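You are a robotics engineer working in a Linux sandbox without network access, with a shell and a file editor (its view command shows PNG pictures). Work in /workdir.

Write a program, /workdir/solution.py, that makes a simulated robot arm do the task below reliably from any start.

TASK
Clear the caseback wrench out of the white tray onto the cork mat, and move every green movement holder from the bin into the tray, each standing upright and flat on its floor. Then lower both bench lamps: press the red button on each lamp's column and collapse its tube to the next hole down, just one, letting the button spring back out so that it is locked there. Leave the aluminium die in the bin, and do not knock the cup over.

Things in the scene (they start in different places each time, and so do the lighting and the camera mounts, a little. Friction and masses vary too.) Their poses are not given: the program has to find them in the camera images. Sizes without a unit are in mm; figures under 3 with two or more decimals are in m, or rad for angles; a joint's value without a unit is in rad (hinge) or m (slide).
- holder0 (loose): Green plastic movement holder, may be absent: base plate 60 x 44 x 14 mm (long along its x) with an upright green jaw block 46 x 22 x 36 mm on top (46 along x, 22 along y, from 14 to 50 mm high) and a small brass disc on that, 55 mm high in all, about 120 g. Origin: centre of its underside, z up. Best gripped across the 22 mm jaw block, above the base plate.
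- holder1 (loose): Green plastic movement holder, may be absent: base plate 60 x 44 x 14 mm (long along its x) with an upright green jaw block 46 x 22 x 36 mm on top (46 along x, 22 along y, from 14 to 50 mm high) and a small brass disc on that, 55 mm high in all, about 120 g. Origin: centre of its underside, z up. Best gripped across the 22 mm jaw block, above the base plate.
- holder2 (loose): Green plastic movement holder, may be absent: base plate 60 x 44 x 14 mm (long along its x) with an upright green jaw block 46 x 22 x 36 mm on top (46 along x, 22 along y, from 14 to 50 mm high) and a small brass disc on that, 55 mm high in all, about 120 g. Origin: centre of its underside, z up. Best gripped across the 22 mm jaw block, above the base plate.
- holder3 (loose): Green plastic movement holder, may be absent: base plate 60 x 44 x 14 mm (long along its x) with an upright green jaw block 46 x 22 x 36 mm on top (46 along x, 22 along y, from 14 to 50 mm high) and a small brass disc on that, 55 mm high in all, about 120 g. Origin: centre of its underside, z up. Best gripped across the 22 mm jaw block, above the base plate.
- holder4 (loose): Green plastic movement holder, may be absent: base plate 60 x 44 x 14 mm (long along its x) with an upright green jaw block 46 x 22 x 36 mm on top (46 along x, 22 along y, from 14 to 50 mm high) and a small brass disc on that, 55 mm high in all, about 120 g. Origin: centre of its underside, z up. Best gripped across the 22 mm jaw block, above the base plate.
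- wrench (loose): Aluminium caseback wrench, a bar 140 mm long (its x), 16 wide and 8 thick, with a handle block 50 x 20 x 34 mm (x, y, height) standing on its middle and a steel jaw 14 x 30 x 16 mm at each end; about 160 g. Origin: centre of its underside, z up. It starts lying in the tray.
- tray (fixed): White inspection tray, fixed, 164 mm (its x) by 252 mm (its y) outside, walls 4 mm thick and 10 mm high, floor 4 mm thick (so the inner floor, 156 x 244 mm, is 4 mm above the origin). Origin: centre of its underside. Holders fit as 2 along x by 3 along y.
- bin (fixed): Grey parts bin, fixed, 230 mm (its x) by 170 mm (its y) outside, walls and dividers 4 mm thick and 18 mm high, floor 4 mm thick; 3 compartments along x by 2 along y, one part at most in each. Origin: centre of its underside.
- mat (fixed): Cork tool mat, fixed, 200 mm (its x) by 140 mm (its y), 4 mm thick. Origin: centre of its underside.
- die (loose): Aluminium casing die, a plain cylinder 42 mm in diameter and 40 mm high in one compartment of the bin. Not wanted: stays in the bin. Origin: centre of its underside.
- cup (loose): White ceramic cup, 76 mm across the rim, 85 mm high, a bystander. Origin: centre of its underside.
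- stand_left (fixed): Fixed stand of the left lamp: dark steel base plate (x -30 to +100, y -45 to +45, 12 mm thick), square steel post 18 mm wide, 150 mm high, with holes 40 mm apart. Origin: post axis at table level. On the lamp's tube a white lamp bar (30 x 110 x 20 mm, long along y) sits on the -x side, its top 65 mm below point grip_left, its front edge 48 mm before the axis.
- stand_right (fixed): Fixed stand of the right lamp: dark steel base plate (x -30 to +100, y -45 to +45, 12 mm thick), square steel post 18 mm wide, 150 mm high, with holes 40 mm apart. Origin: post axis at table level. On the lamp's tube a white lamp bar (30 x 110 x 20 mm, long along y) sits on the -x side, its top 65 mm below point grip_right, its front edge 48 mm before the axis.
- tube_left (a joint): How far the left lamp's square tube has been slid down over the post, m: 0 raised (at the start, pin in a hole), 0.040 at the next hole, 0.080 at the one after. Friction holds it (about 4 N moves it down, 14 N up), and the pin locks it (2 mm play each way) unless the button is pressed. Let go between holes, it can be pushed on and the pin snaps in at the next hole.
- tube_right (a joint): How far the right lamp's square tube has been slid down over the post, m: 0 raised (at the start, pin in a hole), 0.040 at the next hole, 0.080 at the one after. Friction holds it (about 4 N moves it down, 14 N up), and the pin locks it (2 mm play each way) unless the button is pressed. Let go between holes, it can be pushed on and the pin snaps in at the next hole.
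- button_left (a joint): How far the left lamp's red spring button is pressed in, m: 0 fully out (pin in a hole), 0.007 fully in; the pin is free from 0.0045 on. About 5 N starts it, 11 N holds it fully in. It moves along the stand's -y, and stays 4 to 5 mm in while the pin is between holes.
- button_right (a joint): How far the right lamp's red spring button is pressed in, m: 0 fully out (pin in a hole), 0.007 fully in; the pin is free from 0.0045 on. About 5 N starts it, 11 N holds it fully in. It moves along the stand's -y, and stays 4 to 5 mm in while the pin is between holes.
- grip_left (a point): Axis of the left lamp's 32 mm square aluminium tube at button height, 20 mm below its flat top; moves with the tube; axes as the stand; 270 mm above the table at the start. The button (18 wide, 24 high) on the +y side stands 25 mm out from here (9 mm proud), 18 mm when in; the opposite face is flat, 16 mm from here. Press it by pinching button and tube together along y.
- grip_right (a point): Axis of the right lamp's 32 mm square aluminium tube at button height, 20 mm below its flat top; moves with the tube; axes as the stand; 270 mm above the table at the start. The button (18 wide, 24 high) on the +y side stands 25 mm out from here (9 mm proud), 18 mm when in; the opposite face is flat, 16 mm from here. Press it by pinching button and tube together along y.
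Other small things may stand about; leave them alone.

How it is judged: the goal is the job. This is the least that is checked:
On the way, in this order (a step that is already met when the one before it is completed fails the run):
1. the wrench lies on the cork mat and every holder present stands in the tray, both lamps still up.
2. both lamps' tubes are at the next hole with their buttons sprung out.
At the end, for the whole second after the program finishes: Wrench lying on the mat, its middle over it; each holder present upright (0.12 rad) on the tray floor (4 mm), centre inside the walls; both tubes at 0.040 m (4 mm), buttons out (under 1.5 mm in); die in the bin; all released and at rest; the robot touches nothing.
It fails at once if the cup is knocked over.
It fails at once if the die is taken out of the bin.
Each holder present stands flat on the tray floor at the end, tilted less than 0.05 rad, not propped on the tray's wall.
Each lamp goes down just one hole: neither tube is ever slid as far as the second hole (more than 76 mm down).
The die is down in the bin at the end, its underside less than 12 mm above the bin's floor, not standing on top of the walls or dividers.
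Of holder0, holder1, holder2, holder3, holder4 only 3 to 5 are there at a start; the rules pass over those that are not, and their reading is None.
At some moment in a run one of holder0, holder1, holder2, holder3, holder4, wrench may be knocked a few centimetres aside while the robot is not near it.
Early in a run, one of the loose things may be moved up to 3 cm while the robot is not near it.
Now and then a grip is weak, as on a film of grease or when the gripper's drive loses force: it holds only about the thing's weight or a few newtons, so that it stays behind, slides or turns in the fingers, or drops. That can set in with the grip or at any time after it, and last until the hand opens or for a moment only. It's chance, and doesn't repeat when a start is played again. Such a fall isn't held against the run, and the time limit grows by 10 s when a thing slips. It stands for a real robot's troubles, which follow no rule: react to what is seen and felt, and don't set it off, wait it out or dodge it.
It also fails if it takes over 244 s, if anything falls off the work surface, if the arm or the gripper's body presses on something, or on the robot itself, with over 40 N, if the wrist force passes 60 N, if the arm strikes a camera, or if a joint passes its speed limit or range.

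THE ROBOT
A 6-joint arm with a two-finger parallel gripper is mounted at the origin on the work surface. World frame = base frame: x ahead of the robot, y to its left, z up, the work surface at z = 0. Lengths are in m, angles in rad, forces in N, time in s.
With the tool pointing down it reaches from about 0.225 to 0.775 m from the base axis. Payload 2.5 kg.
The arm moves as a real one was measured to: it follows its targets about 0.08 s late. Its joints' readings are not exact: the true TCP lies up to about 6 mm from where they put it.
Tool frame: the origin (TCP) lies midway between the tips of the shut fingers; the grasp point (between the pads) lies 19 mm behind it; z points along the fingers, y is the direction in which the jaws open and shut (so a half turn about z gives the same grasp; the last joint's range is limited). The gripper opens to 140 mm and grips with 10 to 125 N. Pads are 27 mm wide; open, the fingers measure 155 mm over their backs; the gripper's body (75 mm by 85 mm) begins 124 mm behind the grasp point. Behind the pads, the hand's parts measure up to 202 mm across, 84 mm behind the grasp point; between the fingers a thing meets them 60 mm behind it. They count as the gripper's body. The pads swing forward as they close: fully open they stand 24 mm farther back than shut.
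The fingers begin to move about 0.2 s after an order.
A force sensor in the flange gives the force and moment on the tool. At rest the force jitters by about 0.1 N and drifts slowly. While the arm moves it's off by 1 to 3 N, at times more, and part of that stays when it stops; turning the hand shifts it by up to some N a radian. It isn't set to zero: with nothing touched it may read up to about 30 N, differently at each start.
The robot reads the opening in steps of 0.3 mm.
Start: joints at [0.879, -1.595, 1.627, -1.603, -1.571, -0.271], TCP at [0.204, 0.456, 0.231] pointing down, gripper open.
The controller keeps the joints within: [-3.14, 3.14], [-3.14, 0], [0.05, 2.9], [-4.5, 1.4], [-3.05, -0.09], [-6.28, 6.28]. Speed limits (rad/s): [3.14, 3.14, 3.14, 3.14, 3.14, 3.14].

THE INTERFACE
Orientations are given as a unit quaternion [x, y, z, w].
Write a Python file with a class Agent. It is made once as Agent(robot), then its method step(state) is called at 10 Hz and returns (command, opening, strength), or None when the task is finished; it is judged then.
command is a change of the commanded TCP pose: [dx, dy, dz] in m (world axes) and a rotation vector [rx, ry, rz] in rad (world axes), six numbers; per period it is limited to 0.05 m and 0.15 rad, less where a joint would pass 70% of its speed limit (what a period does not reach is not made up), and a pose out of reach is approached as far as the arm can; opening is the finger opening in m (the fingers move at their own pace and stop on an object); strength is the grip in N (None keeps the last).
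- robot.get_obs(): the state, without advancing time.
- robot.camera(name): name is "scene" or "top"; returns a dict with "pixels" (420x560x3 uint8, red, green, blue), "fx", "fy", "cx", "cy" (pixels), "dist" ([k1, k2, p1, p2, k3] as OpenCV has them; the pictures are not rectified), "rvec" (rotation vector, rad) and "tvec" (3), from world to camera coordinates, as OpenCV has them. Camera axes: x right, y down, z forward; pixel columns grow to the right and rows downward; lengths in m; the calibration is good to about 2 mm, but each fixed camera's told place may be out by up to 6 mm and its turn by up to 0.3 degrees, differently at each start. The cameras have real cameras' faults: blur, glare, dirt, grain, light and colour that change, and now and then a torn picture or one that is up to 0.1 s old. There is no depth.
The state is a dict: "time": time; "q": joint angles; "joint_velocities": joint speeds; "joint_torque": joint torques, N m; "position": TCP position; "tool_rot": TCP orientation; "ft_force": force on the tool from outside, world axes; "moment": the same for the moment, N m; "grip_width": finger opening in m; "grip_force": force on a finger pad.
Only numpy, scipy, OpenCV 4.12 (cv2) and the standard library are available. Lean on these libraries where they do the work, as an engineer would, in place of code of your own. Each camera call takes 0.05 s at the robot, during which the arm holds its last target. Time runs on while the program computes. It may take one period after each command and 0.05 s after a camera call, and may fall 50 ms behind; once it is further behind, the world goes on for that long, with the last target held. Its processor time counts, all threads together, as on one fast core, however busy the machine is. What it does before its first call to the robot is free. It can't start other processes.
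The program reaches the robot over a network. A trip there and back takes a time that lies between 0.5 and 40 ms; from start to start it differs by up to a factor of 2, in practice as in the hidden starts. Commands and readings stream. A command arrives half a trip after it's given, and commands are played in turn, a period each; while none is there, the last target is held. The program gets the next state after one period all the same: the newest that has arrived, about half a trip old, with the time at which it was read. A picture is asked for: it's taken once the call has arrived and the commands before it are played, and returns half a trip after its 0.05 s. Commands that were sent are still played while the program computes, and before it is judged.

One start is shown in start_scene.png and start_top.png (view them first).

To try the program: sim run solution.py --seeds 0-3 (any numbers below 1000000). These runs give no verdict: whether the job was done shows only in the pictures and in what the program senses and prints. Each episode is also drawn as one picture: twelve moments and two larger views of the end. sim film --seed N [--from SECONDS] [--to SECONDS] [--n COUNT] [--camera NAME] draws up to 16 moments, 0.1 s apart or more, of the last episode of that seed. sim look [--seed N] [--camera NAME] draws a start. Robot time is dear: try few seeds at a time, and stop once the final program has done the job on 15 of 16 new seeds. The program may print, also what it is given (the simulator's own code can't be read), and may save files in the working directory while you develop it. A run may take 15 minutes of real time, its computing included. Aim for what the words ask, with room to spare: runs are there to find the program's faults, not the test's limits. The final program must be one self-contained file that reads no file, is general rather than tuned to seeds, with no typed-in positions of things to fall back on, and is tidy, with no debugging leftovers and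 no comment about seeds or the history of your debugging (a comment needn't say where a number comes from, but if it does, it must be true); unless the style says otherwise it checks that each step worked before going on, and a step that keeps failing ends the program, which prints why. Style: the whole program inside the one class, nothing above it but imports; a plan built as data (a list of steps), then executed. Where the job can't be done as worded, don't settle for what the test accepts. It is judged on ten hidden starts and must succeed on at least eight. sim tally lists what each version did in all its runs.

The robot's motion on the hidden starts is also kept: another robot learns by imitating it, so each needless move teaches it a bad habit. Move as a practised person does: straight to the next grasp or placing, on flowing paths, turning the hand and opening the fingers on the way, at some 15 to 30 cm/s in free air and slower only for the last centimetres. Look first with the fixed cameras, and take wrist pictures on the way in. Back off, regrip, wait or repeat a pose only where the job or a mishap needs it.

View /workdir/start_scene.png

View /workdir/start_top.png

```bash
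cd /workdir; ls -la; sim --help; sim run --help; sim look --help; sim film --help; nproc; python3 -V; python3 -c "import matplotlib"
```

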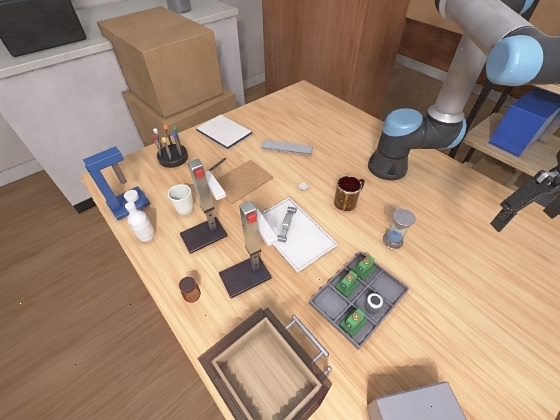

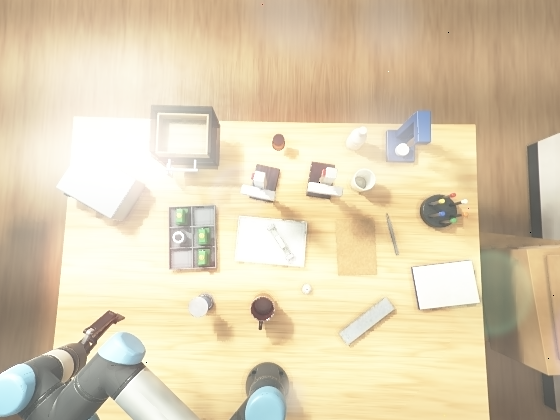

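```text
total 584
drwxr-xr-x  3 agent agent   4096 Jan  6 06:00 .
drwxr-xr-x 23 root  root    4096 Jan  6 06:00 ..
drwxr-xr-x  2 agent agent   4096 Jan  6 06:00 pics
-rw-r--r--  1 agent agent 365303 Jan  1  1970 start_scene.png
-rw-r--r--  1 agent agent 216897 Jan  1  1970 start_top.png
usage: sim [-h] {run,look,film,tally} ...

positional arguments:
  {run,look,film,tally}

options:
  -h, --help            show this help message and exit
usage: sim run [-h] [--seeds SEEDS] [--film] program

positional arguments:
  program

options:
  -h, --help     show this help message and exit
  --seeds SEEDS
  --film
usage: sim look [-h] [--seed SEED] [--camera CAMERA]

options:
  -h, --help       show this help message and exit
  --seed SEED
  --camera CAMERA
usage: sim film [-h] [--seed SEED] [--from START] [--to STOP] [--n N]
                [--camera CAMERA]

options:
  -h, --help       show this help message and exit
  --seed SEED
  --from START
  --to STOP
  --n N
  --camera CAMERA
4
Python 3.13.15
Traceback (most recent call last):
  File "<string>", line 1, in <module>
    import matplotlib
ModuleNotFoundError: No module named 'matplotlib'
```

```bash
cd /workdir; mkdir -p data; sim look --seed 1; ls pics; cat > grab.py <<'E'
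import pickle, os, time, numpy as np
class Agent:
    def __init__(s, robot): s.r=robot
    def step(s, st):
        d={'st':st,'top':[],'scene':[]}
        for i in range(4):
            for c in ('top','scene'): d[c].append(s.r.camera(c))
        n=int(abs(d['top'][0]['tvec'][0])*1e7)
        pickle.dump(d,open(f'/workdir/data/g{n}.pkl','wb'))
        print(n, st)
        for c in ('top','scene'): print({k:v for k,v in d[c][0].items() if k!='pixels'})
        return None
E
time sim run grab.py --seeds 0-1; ls data pics; sim tally
```

```text
picture: /workdir/pics/look_1.png
look_1.png
seed 0: ran (1.72 s)
  peaks (forces smoothed over 0.04 s; joint_speed as a share of its limit): {'wrist_N': 0.02, 'joint_speed': 0.0}
  printed:
    85078 {'time': 0.0, 'q': array([ 0.878688, -1.594512,  1.627236, -1.603488, -1.5708  , -0.271344]), 'joint_velocities': array([ 6.92770423e-04, -3.31413011e-04, -2.32294692e-04, -3.12607431e-04,
           -7.56645110e-04, -4.24361942e-05]), 'joint_torque': array([ 3.80293532e-02, -2.24719089e+01, -2.36759796e+01, -2.66575626e+00,
           -1.46736788e-02,  1.85242332e-02]), 'position': array([0.20423712, 0.45637542, 0.23118574]), 'tool_rot': array([ 8.39183601e-01,  5.43848218e-01, -1.48746473e-05,  6.58584797e-06]), 'ft_force': array([  8.97040722,  16.8856811 , -28.26084102]), 'moment': array([ 0.40770776, -0.5171959 , -0.1790921 ]), 'grip_force': 0.0, 'grip_width': 0.140112}
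    {'fx': 353.84999999999997, 'fy': 353.84999999999997, 'cx': 271.45, 'cy': 213.17499999999998, 'dist': array([0.0579, 0.    , 0.    , 0.    , 0.    ]), 'rvec': array([ 2.17247897, -2.18831835,  0.09257597]), 'tvec': array([-0.00850783,  0.58413435,  1.26374476])}
    {'fx': 305.08333333333337, 'fy': 305.08333333333337, 'cx': 279.7916666666667, 'cy': 209.79166666666666, 'dist': array([0., 0., 0., 0., 0.]), 'rvec': array([ 0.92678053,  2.59456093, -0.9252761 ]), 'tvec': array([ 0.42715657, -0.170064  ,  1.22128345])}
seed 1: ran (1.72 s)
  peaks (forces smoothed over 0.04 s; joint_speed as a share of its limit): {'wrist_N': 0.02, 'joint_speed': 0.0}
  printed:
    139774 {'time': 0.0, 'q': array([ 0.8787  , -1.594488,  1.6272  , -1.603512, -1.5708  , -0.271284]), 'joint_velocities': array([ 1.02471747e-04,  8.47063863e-05, -1.06394161e-04,  7.13484017e-06,
            8.85971846e-04,  7.02385175e-04]), 'joint_torque': array([  0.04807008, -22.53262517, -23.65306319,  -2.65888007,
             0.03649165,   0.04312127]), 'position': array([0.20424615, 0.45639537, 0.23119428]), 'tool_rot': array([8.39196653e-01, 5.43828077e-01, 2.30180423e-06, 1.20329347e-06]), 'ft_force': array([  2.4163579 , -16.35103752,  -7.2942777 ]), 'moment': array([-0.17225232,  0.07123705, -0.20921756]), 'grip_force': 0.0, 'grip_width': 0.140112}
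    {'fx': 353.84999999999997, 'fy': 353.84999999999997, 'cx': 271.45, 'cy': 213.17499999999998, 'dist': array([0.0579, 0.    , 0.    , 0.    , 0.    ]), 'rvec': array([ 2.15129641, -2.19528455,  0.09846157]), 'tvec': array([0.01397744, 0.58068204, 1.28060696])}
    {'fx': 305.08333333333337, 'fy': 305.08333333333337, 'cx': 279.7916666666667, 'cy': 209.79166666666666, 'dist': array([0., 0., 0., 0., 0.]), 'rvec': array([ 0.97819675,  2.56333433, -0.92065197]), 'tvec': array([ 0.40734243, -0.19334702,  1.19356563])}
2 run
data:
g139774.pkl
g85078.pkl

pics:
look_1.png
version 1, grab.py: 2 runs, on seeds 0-1; peak wrist force 0 N, highest fall 0 mm
The program as it stands hasn't run.

real	0m11.224s
user	0m0.037s
sys	0m0.004s
```

```bash
cd /workdir; mv data/g85078.pkl data/s0.pkl; mv data/g139774.pkl data/s1.pkl; sed -i 's/print(n, st)/print(n)/; /for c in (.top.,.scene.): print/d' grab.py
for s in 2 3 4 5 6 7 8 9 10 11; do sim run grab.py --seeds $s >/dev/null; mv data/g*.pkl data/s$s.pkl; done; ls data pics
cat > v.py <<'E'
import pickle,cv2,numpy as np
for c,(x0,x1,y0,y1) in (('top',(140,420,130,320)),('scene',(150,430,130,370))):
  for k in range(2):
    ims=[cv2.resize(pickle.load(open(f'data/s{s}.pkl','rb'))[c][0]['pixels'][y0:y1,x0:x1,::-1],None,fx=2.4,fy=2.4,interpolation=cv2.INTER_CUBIC) for s in range(6*k,6*k+6)]
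    cv2.imwrite(f'pics/m_{c}{k}.png',np.vstack([np.hstack(ims[i:i+3]) for i in (0,3)]))
E
python3 v.py
```

View /workdir/pics/m_top0.png

View /workdir/pics/m_scene0.png

View /workdir/pics/m_top1.png

View /workdir/pics/m_scene1.png

```text
data:
s0.pkl
s1.pkl
s10.pkl
s11.pkl
s2.pkl
s3.pkl
s4.pkl
s5.pkl
s6.pkl
s7.pkl
s8.pkl
s9.pkl

pics:
look_1.png
```

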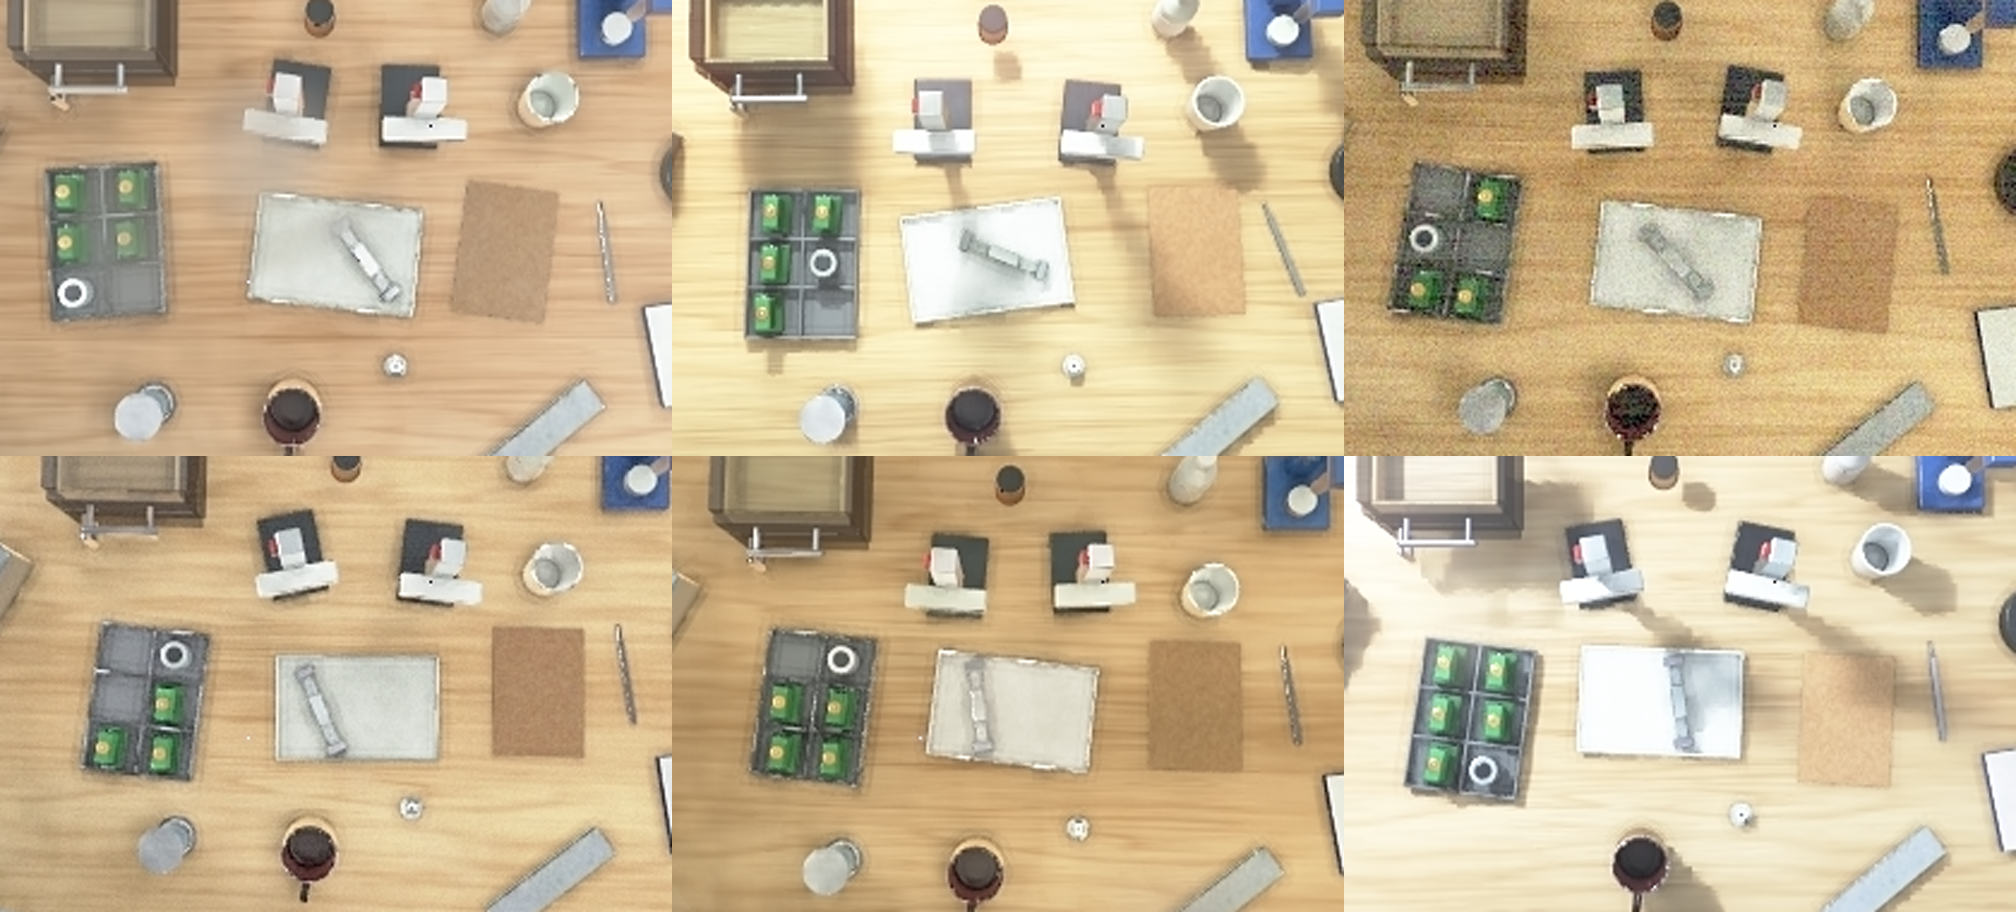

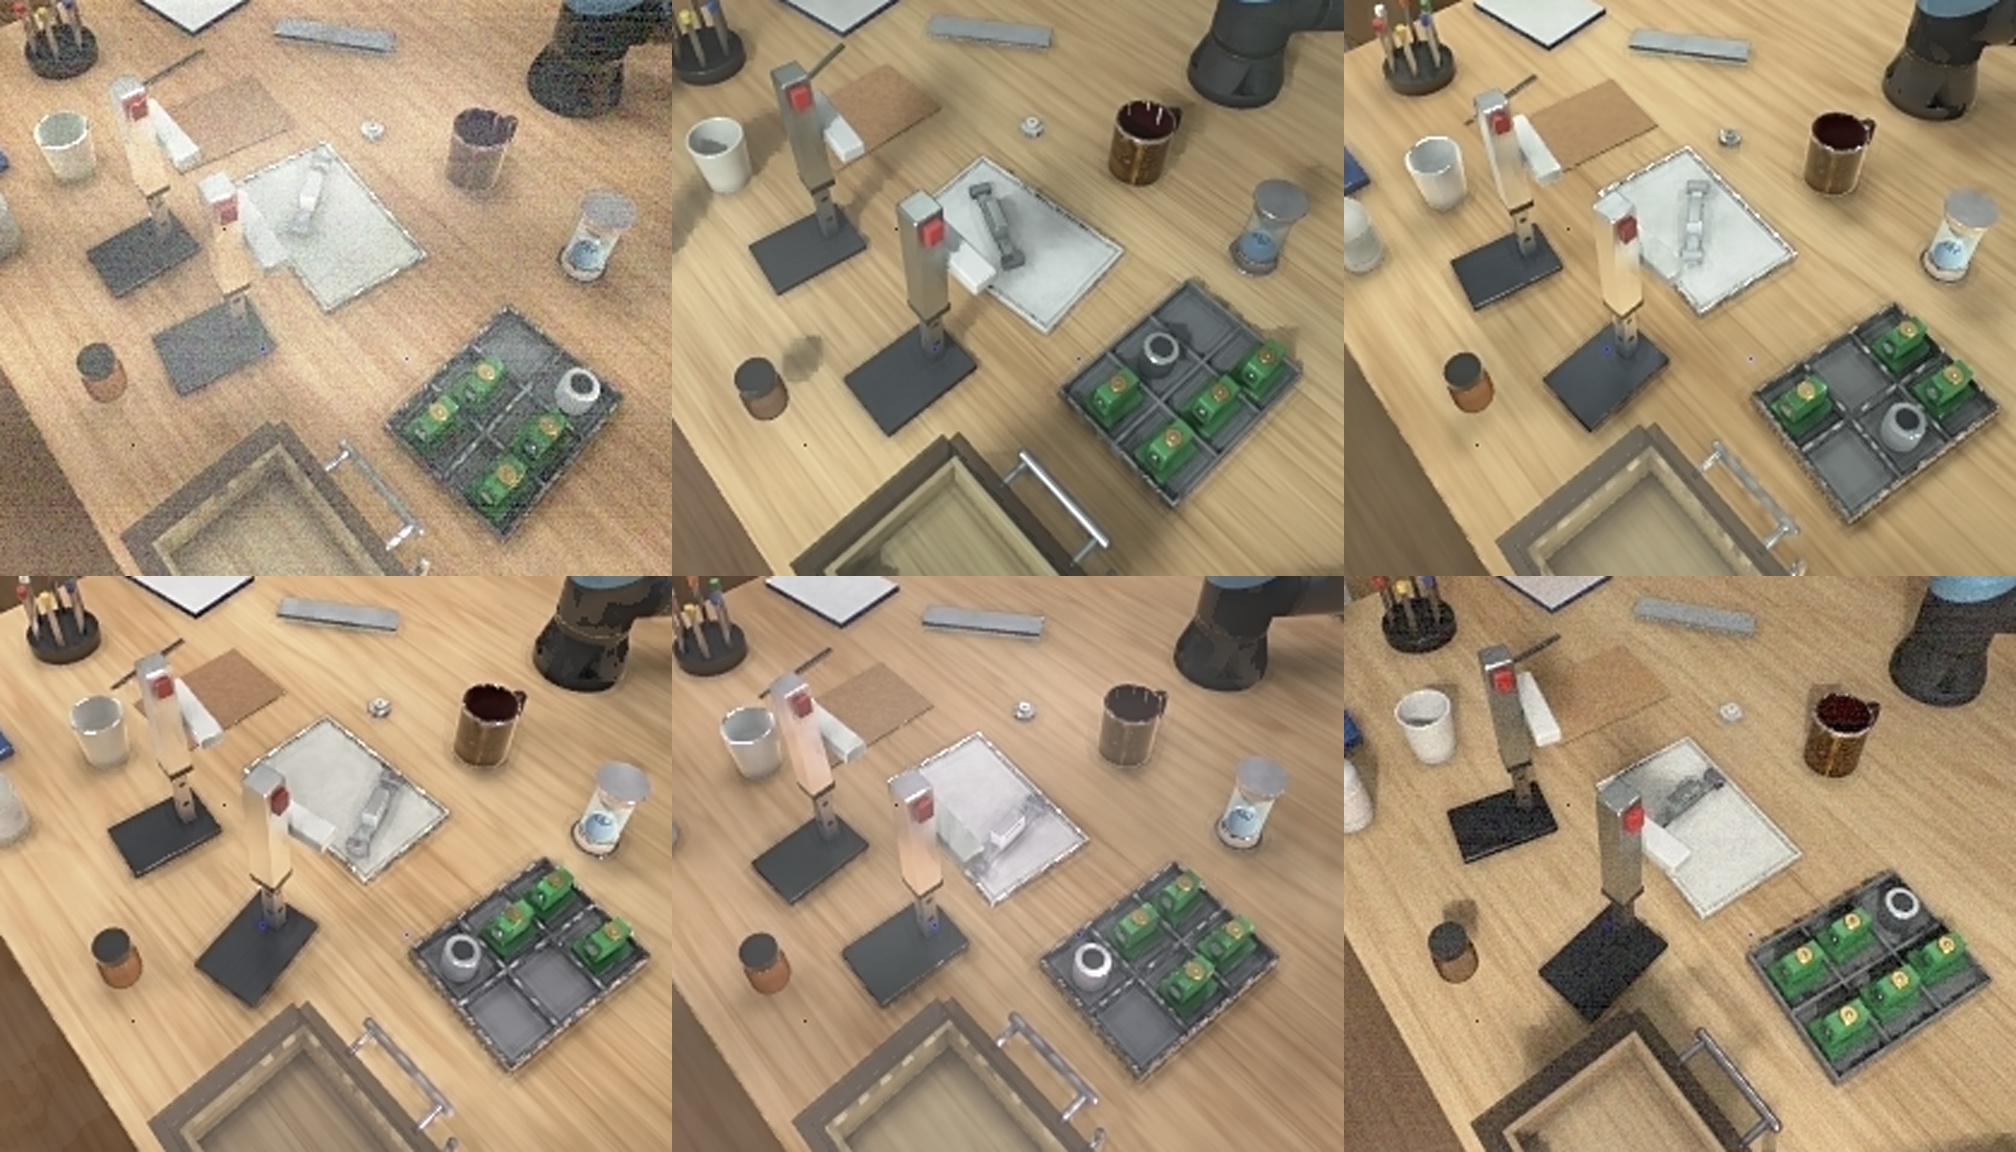

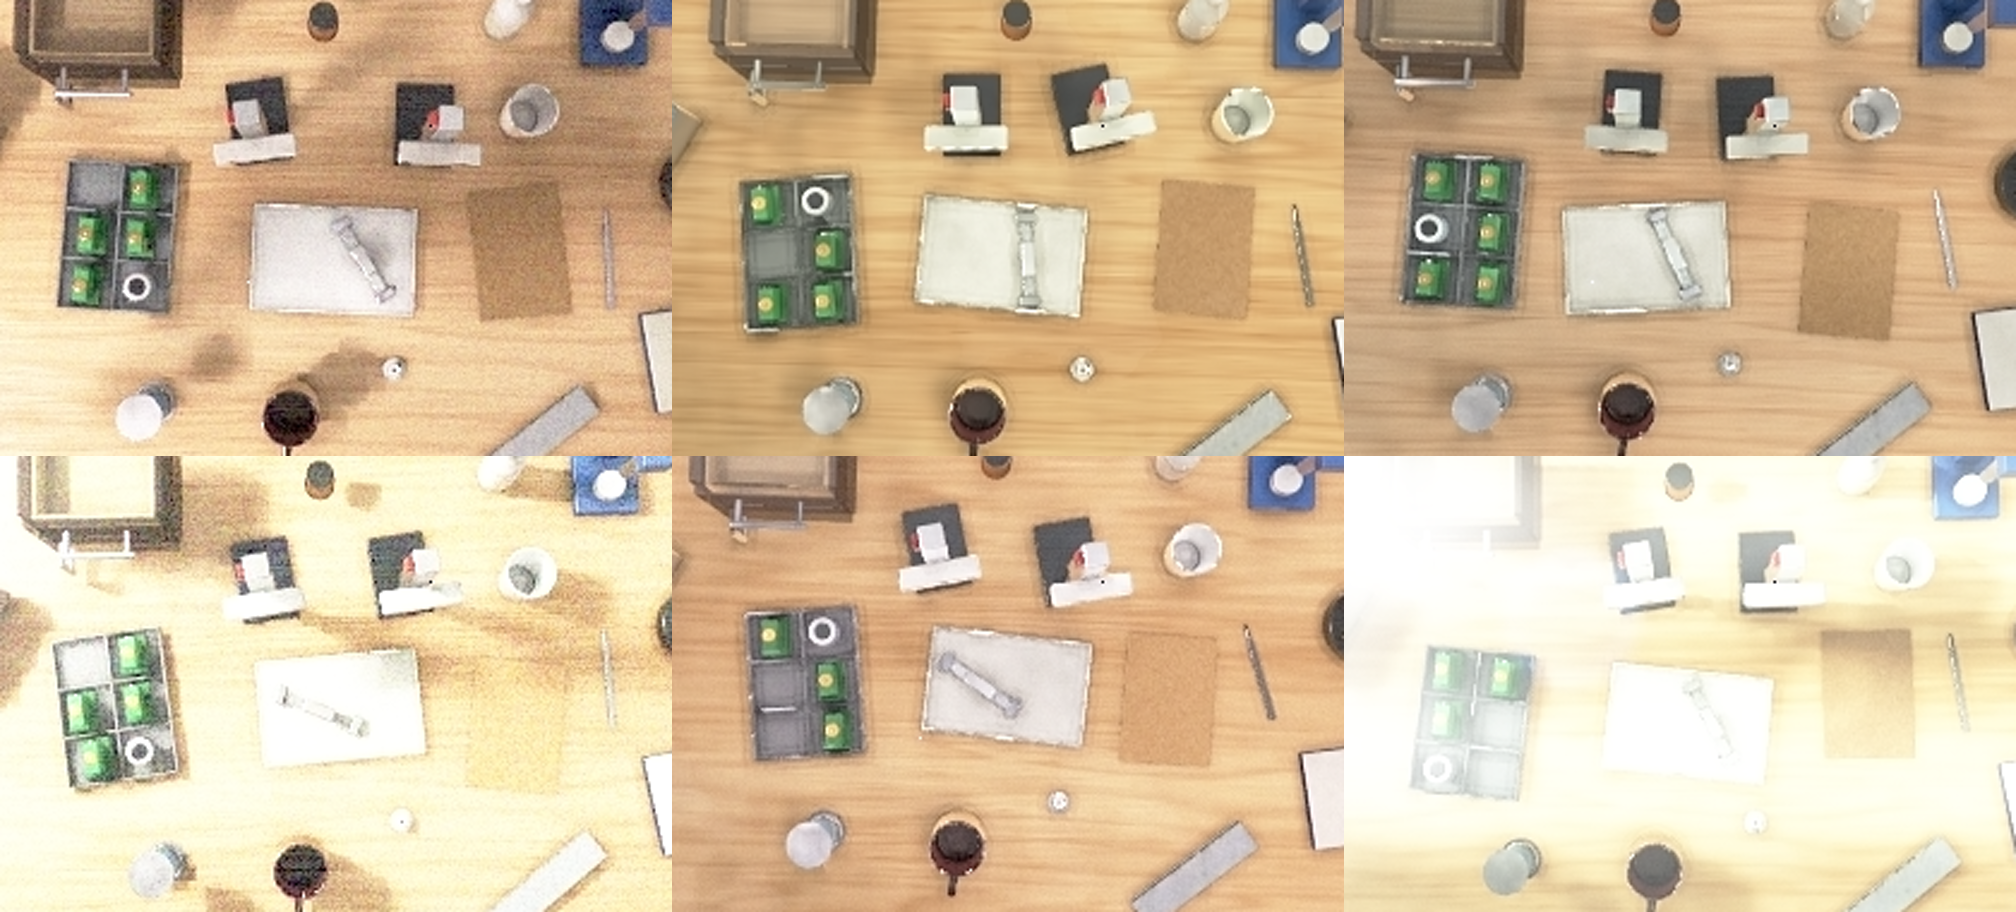

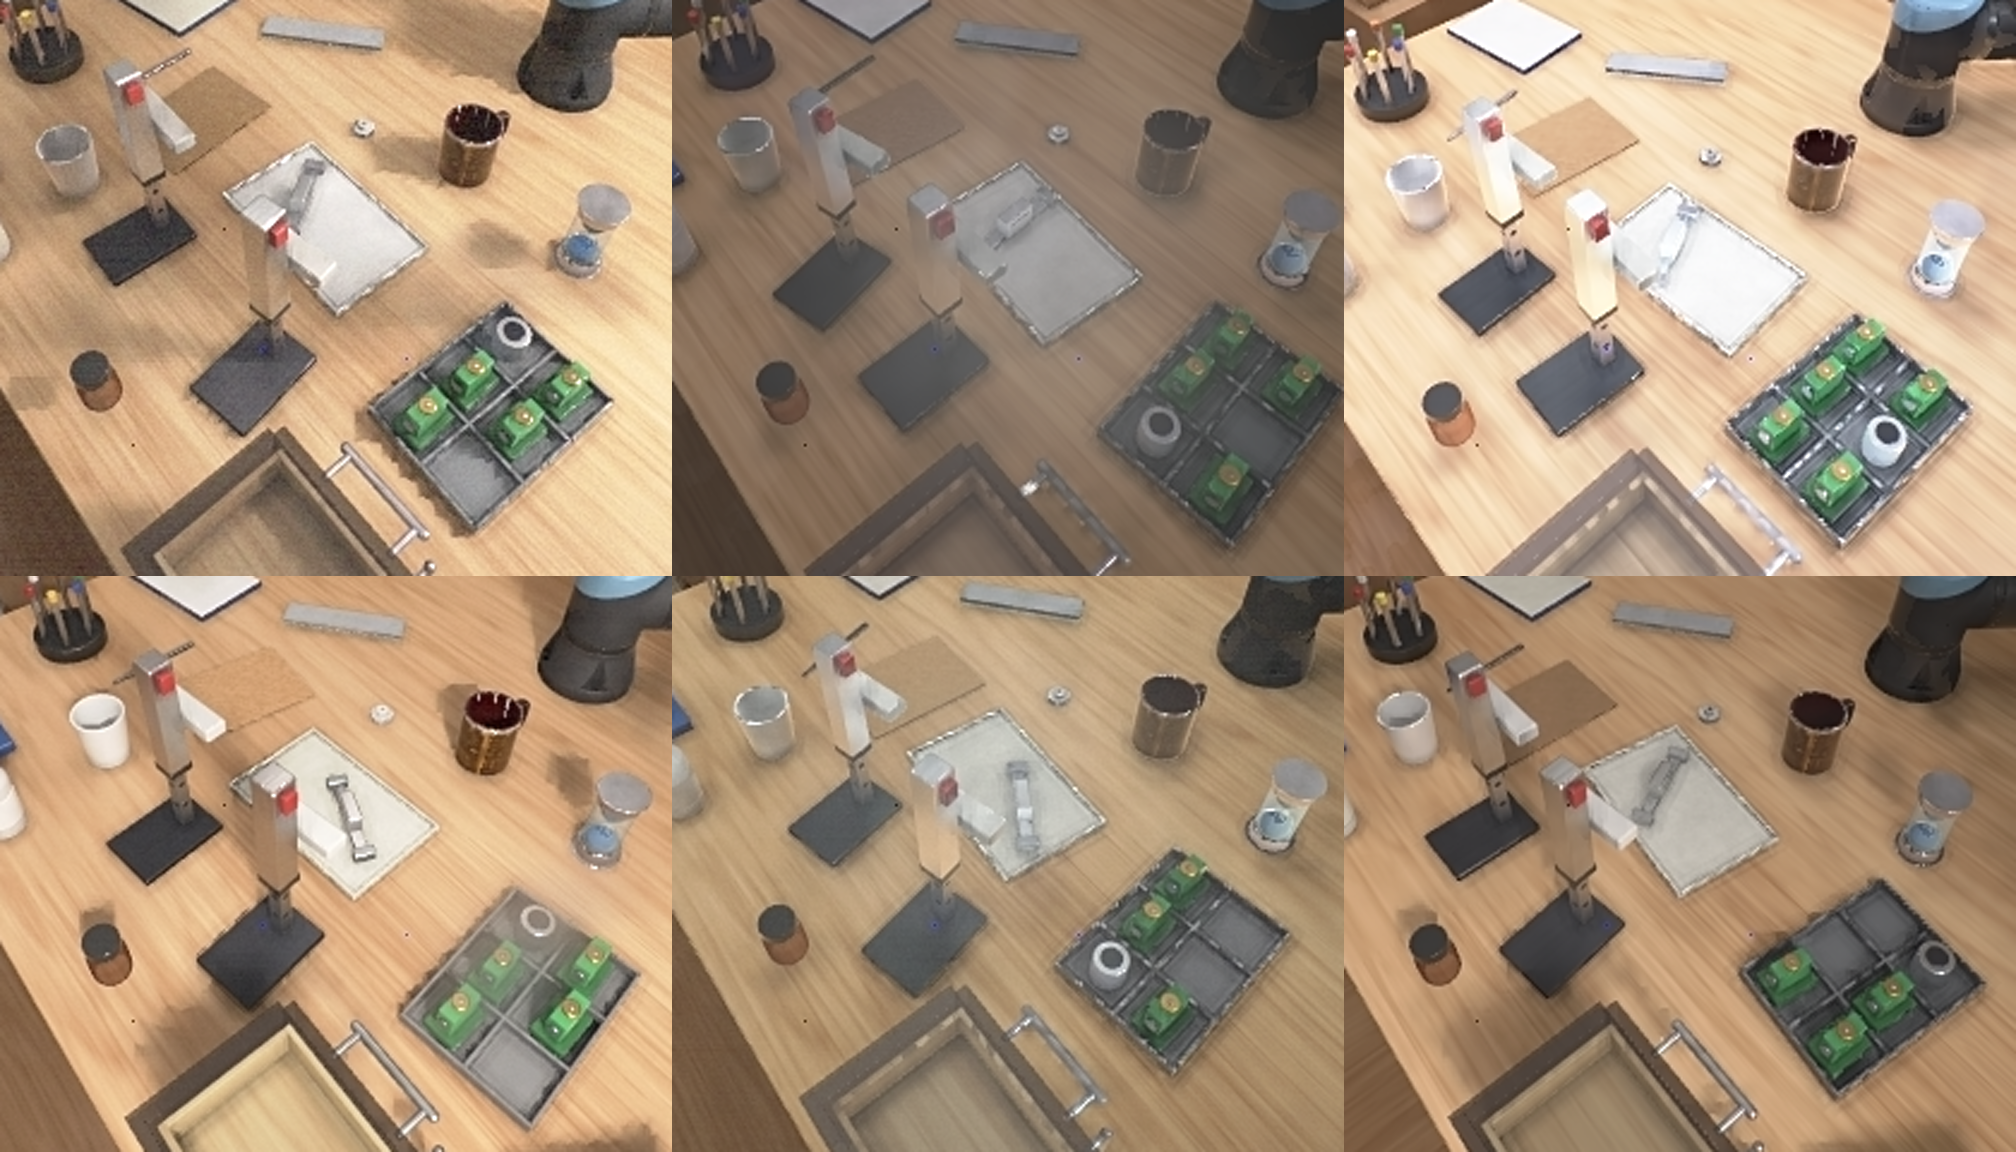

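```bash
cd /workdir; cat > v2.py <<'E'
import pickle,cv2,numpy as np
rows=[];z=[]
for s in (1,9,11):
    d=pickle.load(open(f'data/s{s}.pkl','rb'));r=[]
    for c in ('top','scene'):
        f=d[c][0];ims=np.array([g['pixels'] for g in d[c]]).astype(np.float32)
        print(s,c,ims.mean((1,2)).round(1).tolist(),np.abs(np.diff(ims,axis=0)).mean((1,2,3)), -cv2.Rodrigues(f['rvec'])[0].T@f['tvec'])
        K=np.array([[f['fx'],0,f['cx']],[0,f['fy'],f['cy']],[0,0,1]])
        X,Y=np.meshgrid(np.arange(.9,.1,-.002),np.arange(.8,-.8,-.002),indexing='ij')
        uv=cv2.projectPoints(np.c_[X.ravel(),Y.ravel(),0*X.ravel()],f['rvec'],f['tvec'],K,f['dist'])[0].reshape(*X.shape,2).astype(np.float32)
        r.append(cv2.remap(ims.mean(0),uv,None,cv2.INTER_CUBIC)[...,::-1])
        if s==1: z.append(cv2.resize(ims.mean(0)[145:345,160:420,::-1],None,fx=5,fy=5,interpolation=cv2.INTER_CUBIC))
    rows.append(np.hstack(r))
cv2.imwrite('pics/o.png',np.vstack(rows).clip(0,255).astype(np.uint8));cv2.imwrite('pics/z.png',np.vstack(z).clip(0,255).astype(np.uint8))
E
python3 v2.py; python3 -c "import scipy,numpy,cv2;print(scipy.__version__,numpy.__version__,cv2.imread('pics/look_1.png').shape)"
```

View /workdir/pics/o.png

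View /workdir/pics/z.png

```text
1 top [[177.89999389648438, 164.39999389648438, 136.6999969482422], [177.89999389648438, 164.39999389648438, 136.6999969482422], [177.89999389648438, 164.39999389648438, 136.6999969482422], [177.89999389648438, 164.39999389648438, 136.6999969482422]] [0.5141511  0.51195437 0.511695  ] [4.60453070e-01 1.27104275e-03 1.32865441e+00]
1 scene [[128.5, 117.19999694824219, 97.5], [128.39999389648438, 117.0, 97.30000305175781], [128.5, 117.19999694824219, 97.4000015258789], [128.39999389648438, 117.0999984741211, 97.4000015258789]] [2.2339554 2.2103472 1.0538237] [0.91406856 0.40286171 0.79378269]
9 top [[217.8000030517578, 196.60000610351562, 161.5], [217.60000610351562, 196.5, 161.39999389648438], [217.60000610351562, 196.5, 161.39999389648438], [217.6999969482422, 196.60000610351562, 161.60000610351562]] [9.645907 9.642334 9.534478] [4.70818999e-01 5.75433742e-04 1.33334639e+00]
9 scene [[161.39999389648438, 134.5, 109.0], [161.39999389648438, 134.60000610351562, 109.0999984741211], [161.39999389648438, 134.5, 109.0], [161.39999389648438, 134.60000610351562, 109.0999984741211]] [1.4393806 1.4364144 1.4460204] [0.91882063 0.43130366 0.80487456]
11 top [[231.10000610351562, 220.39999389648438, 197.1999969482422], [232.39999389648438, 220.89999389648438, 195.6999969482422], [232.0, 220.5, 195.1999969482422], [232.5, 221.1999969482422, 196.39999389648438]] [20.730892   5.9279833 12.925817 ] [ 0.46741468 -0.00687164  1.33920898]
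11 scene [[122.9000015258789, 101.4000015258789, 82.0999984741211], [122.9000015258789, 101.4000015258789, 82.0999984741211], [122.9000015258789, 101.4000015258789, 82.0999984741211], [122.9000015258789, 101.4000015258789, 82.0999984741211]] [0.11135771 0.11026361 0.10998724] [0.90601168 0.4406944  0.81719097]
1.16.1 2.3.5 (420, 560, 3)
```

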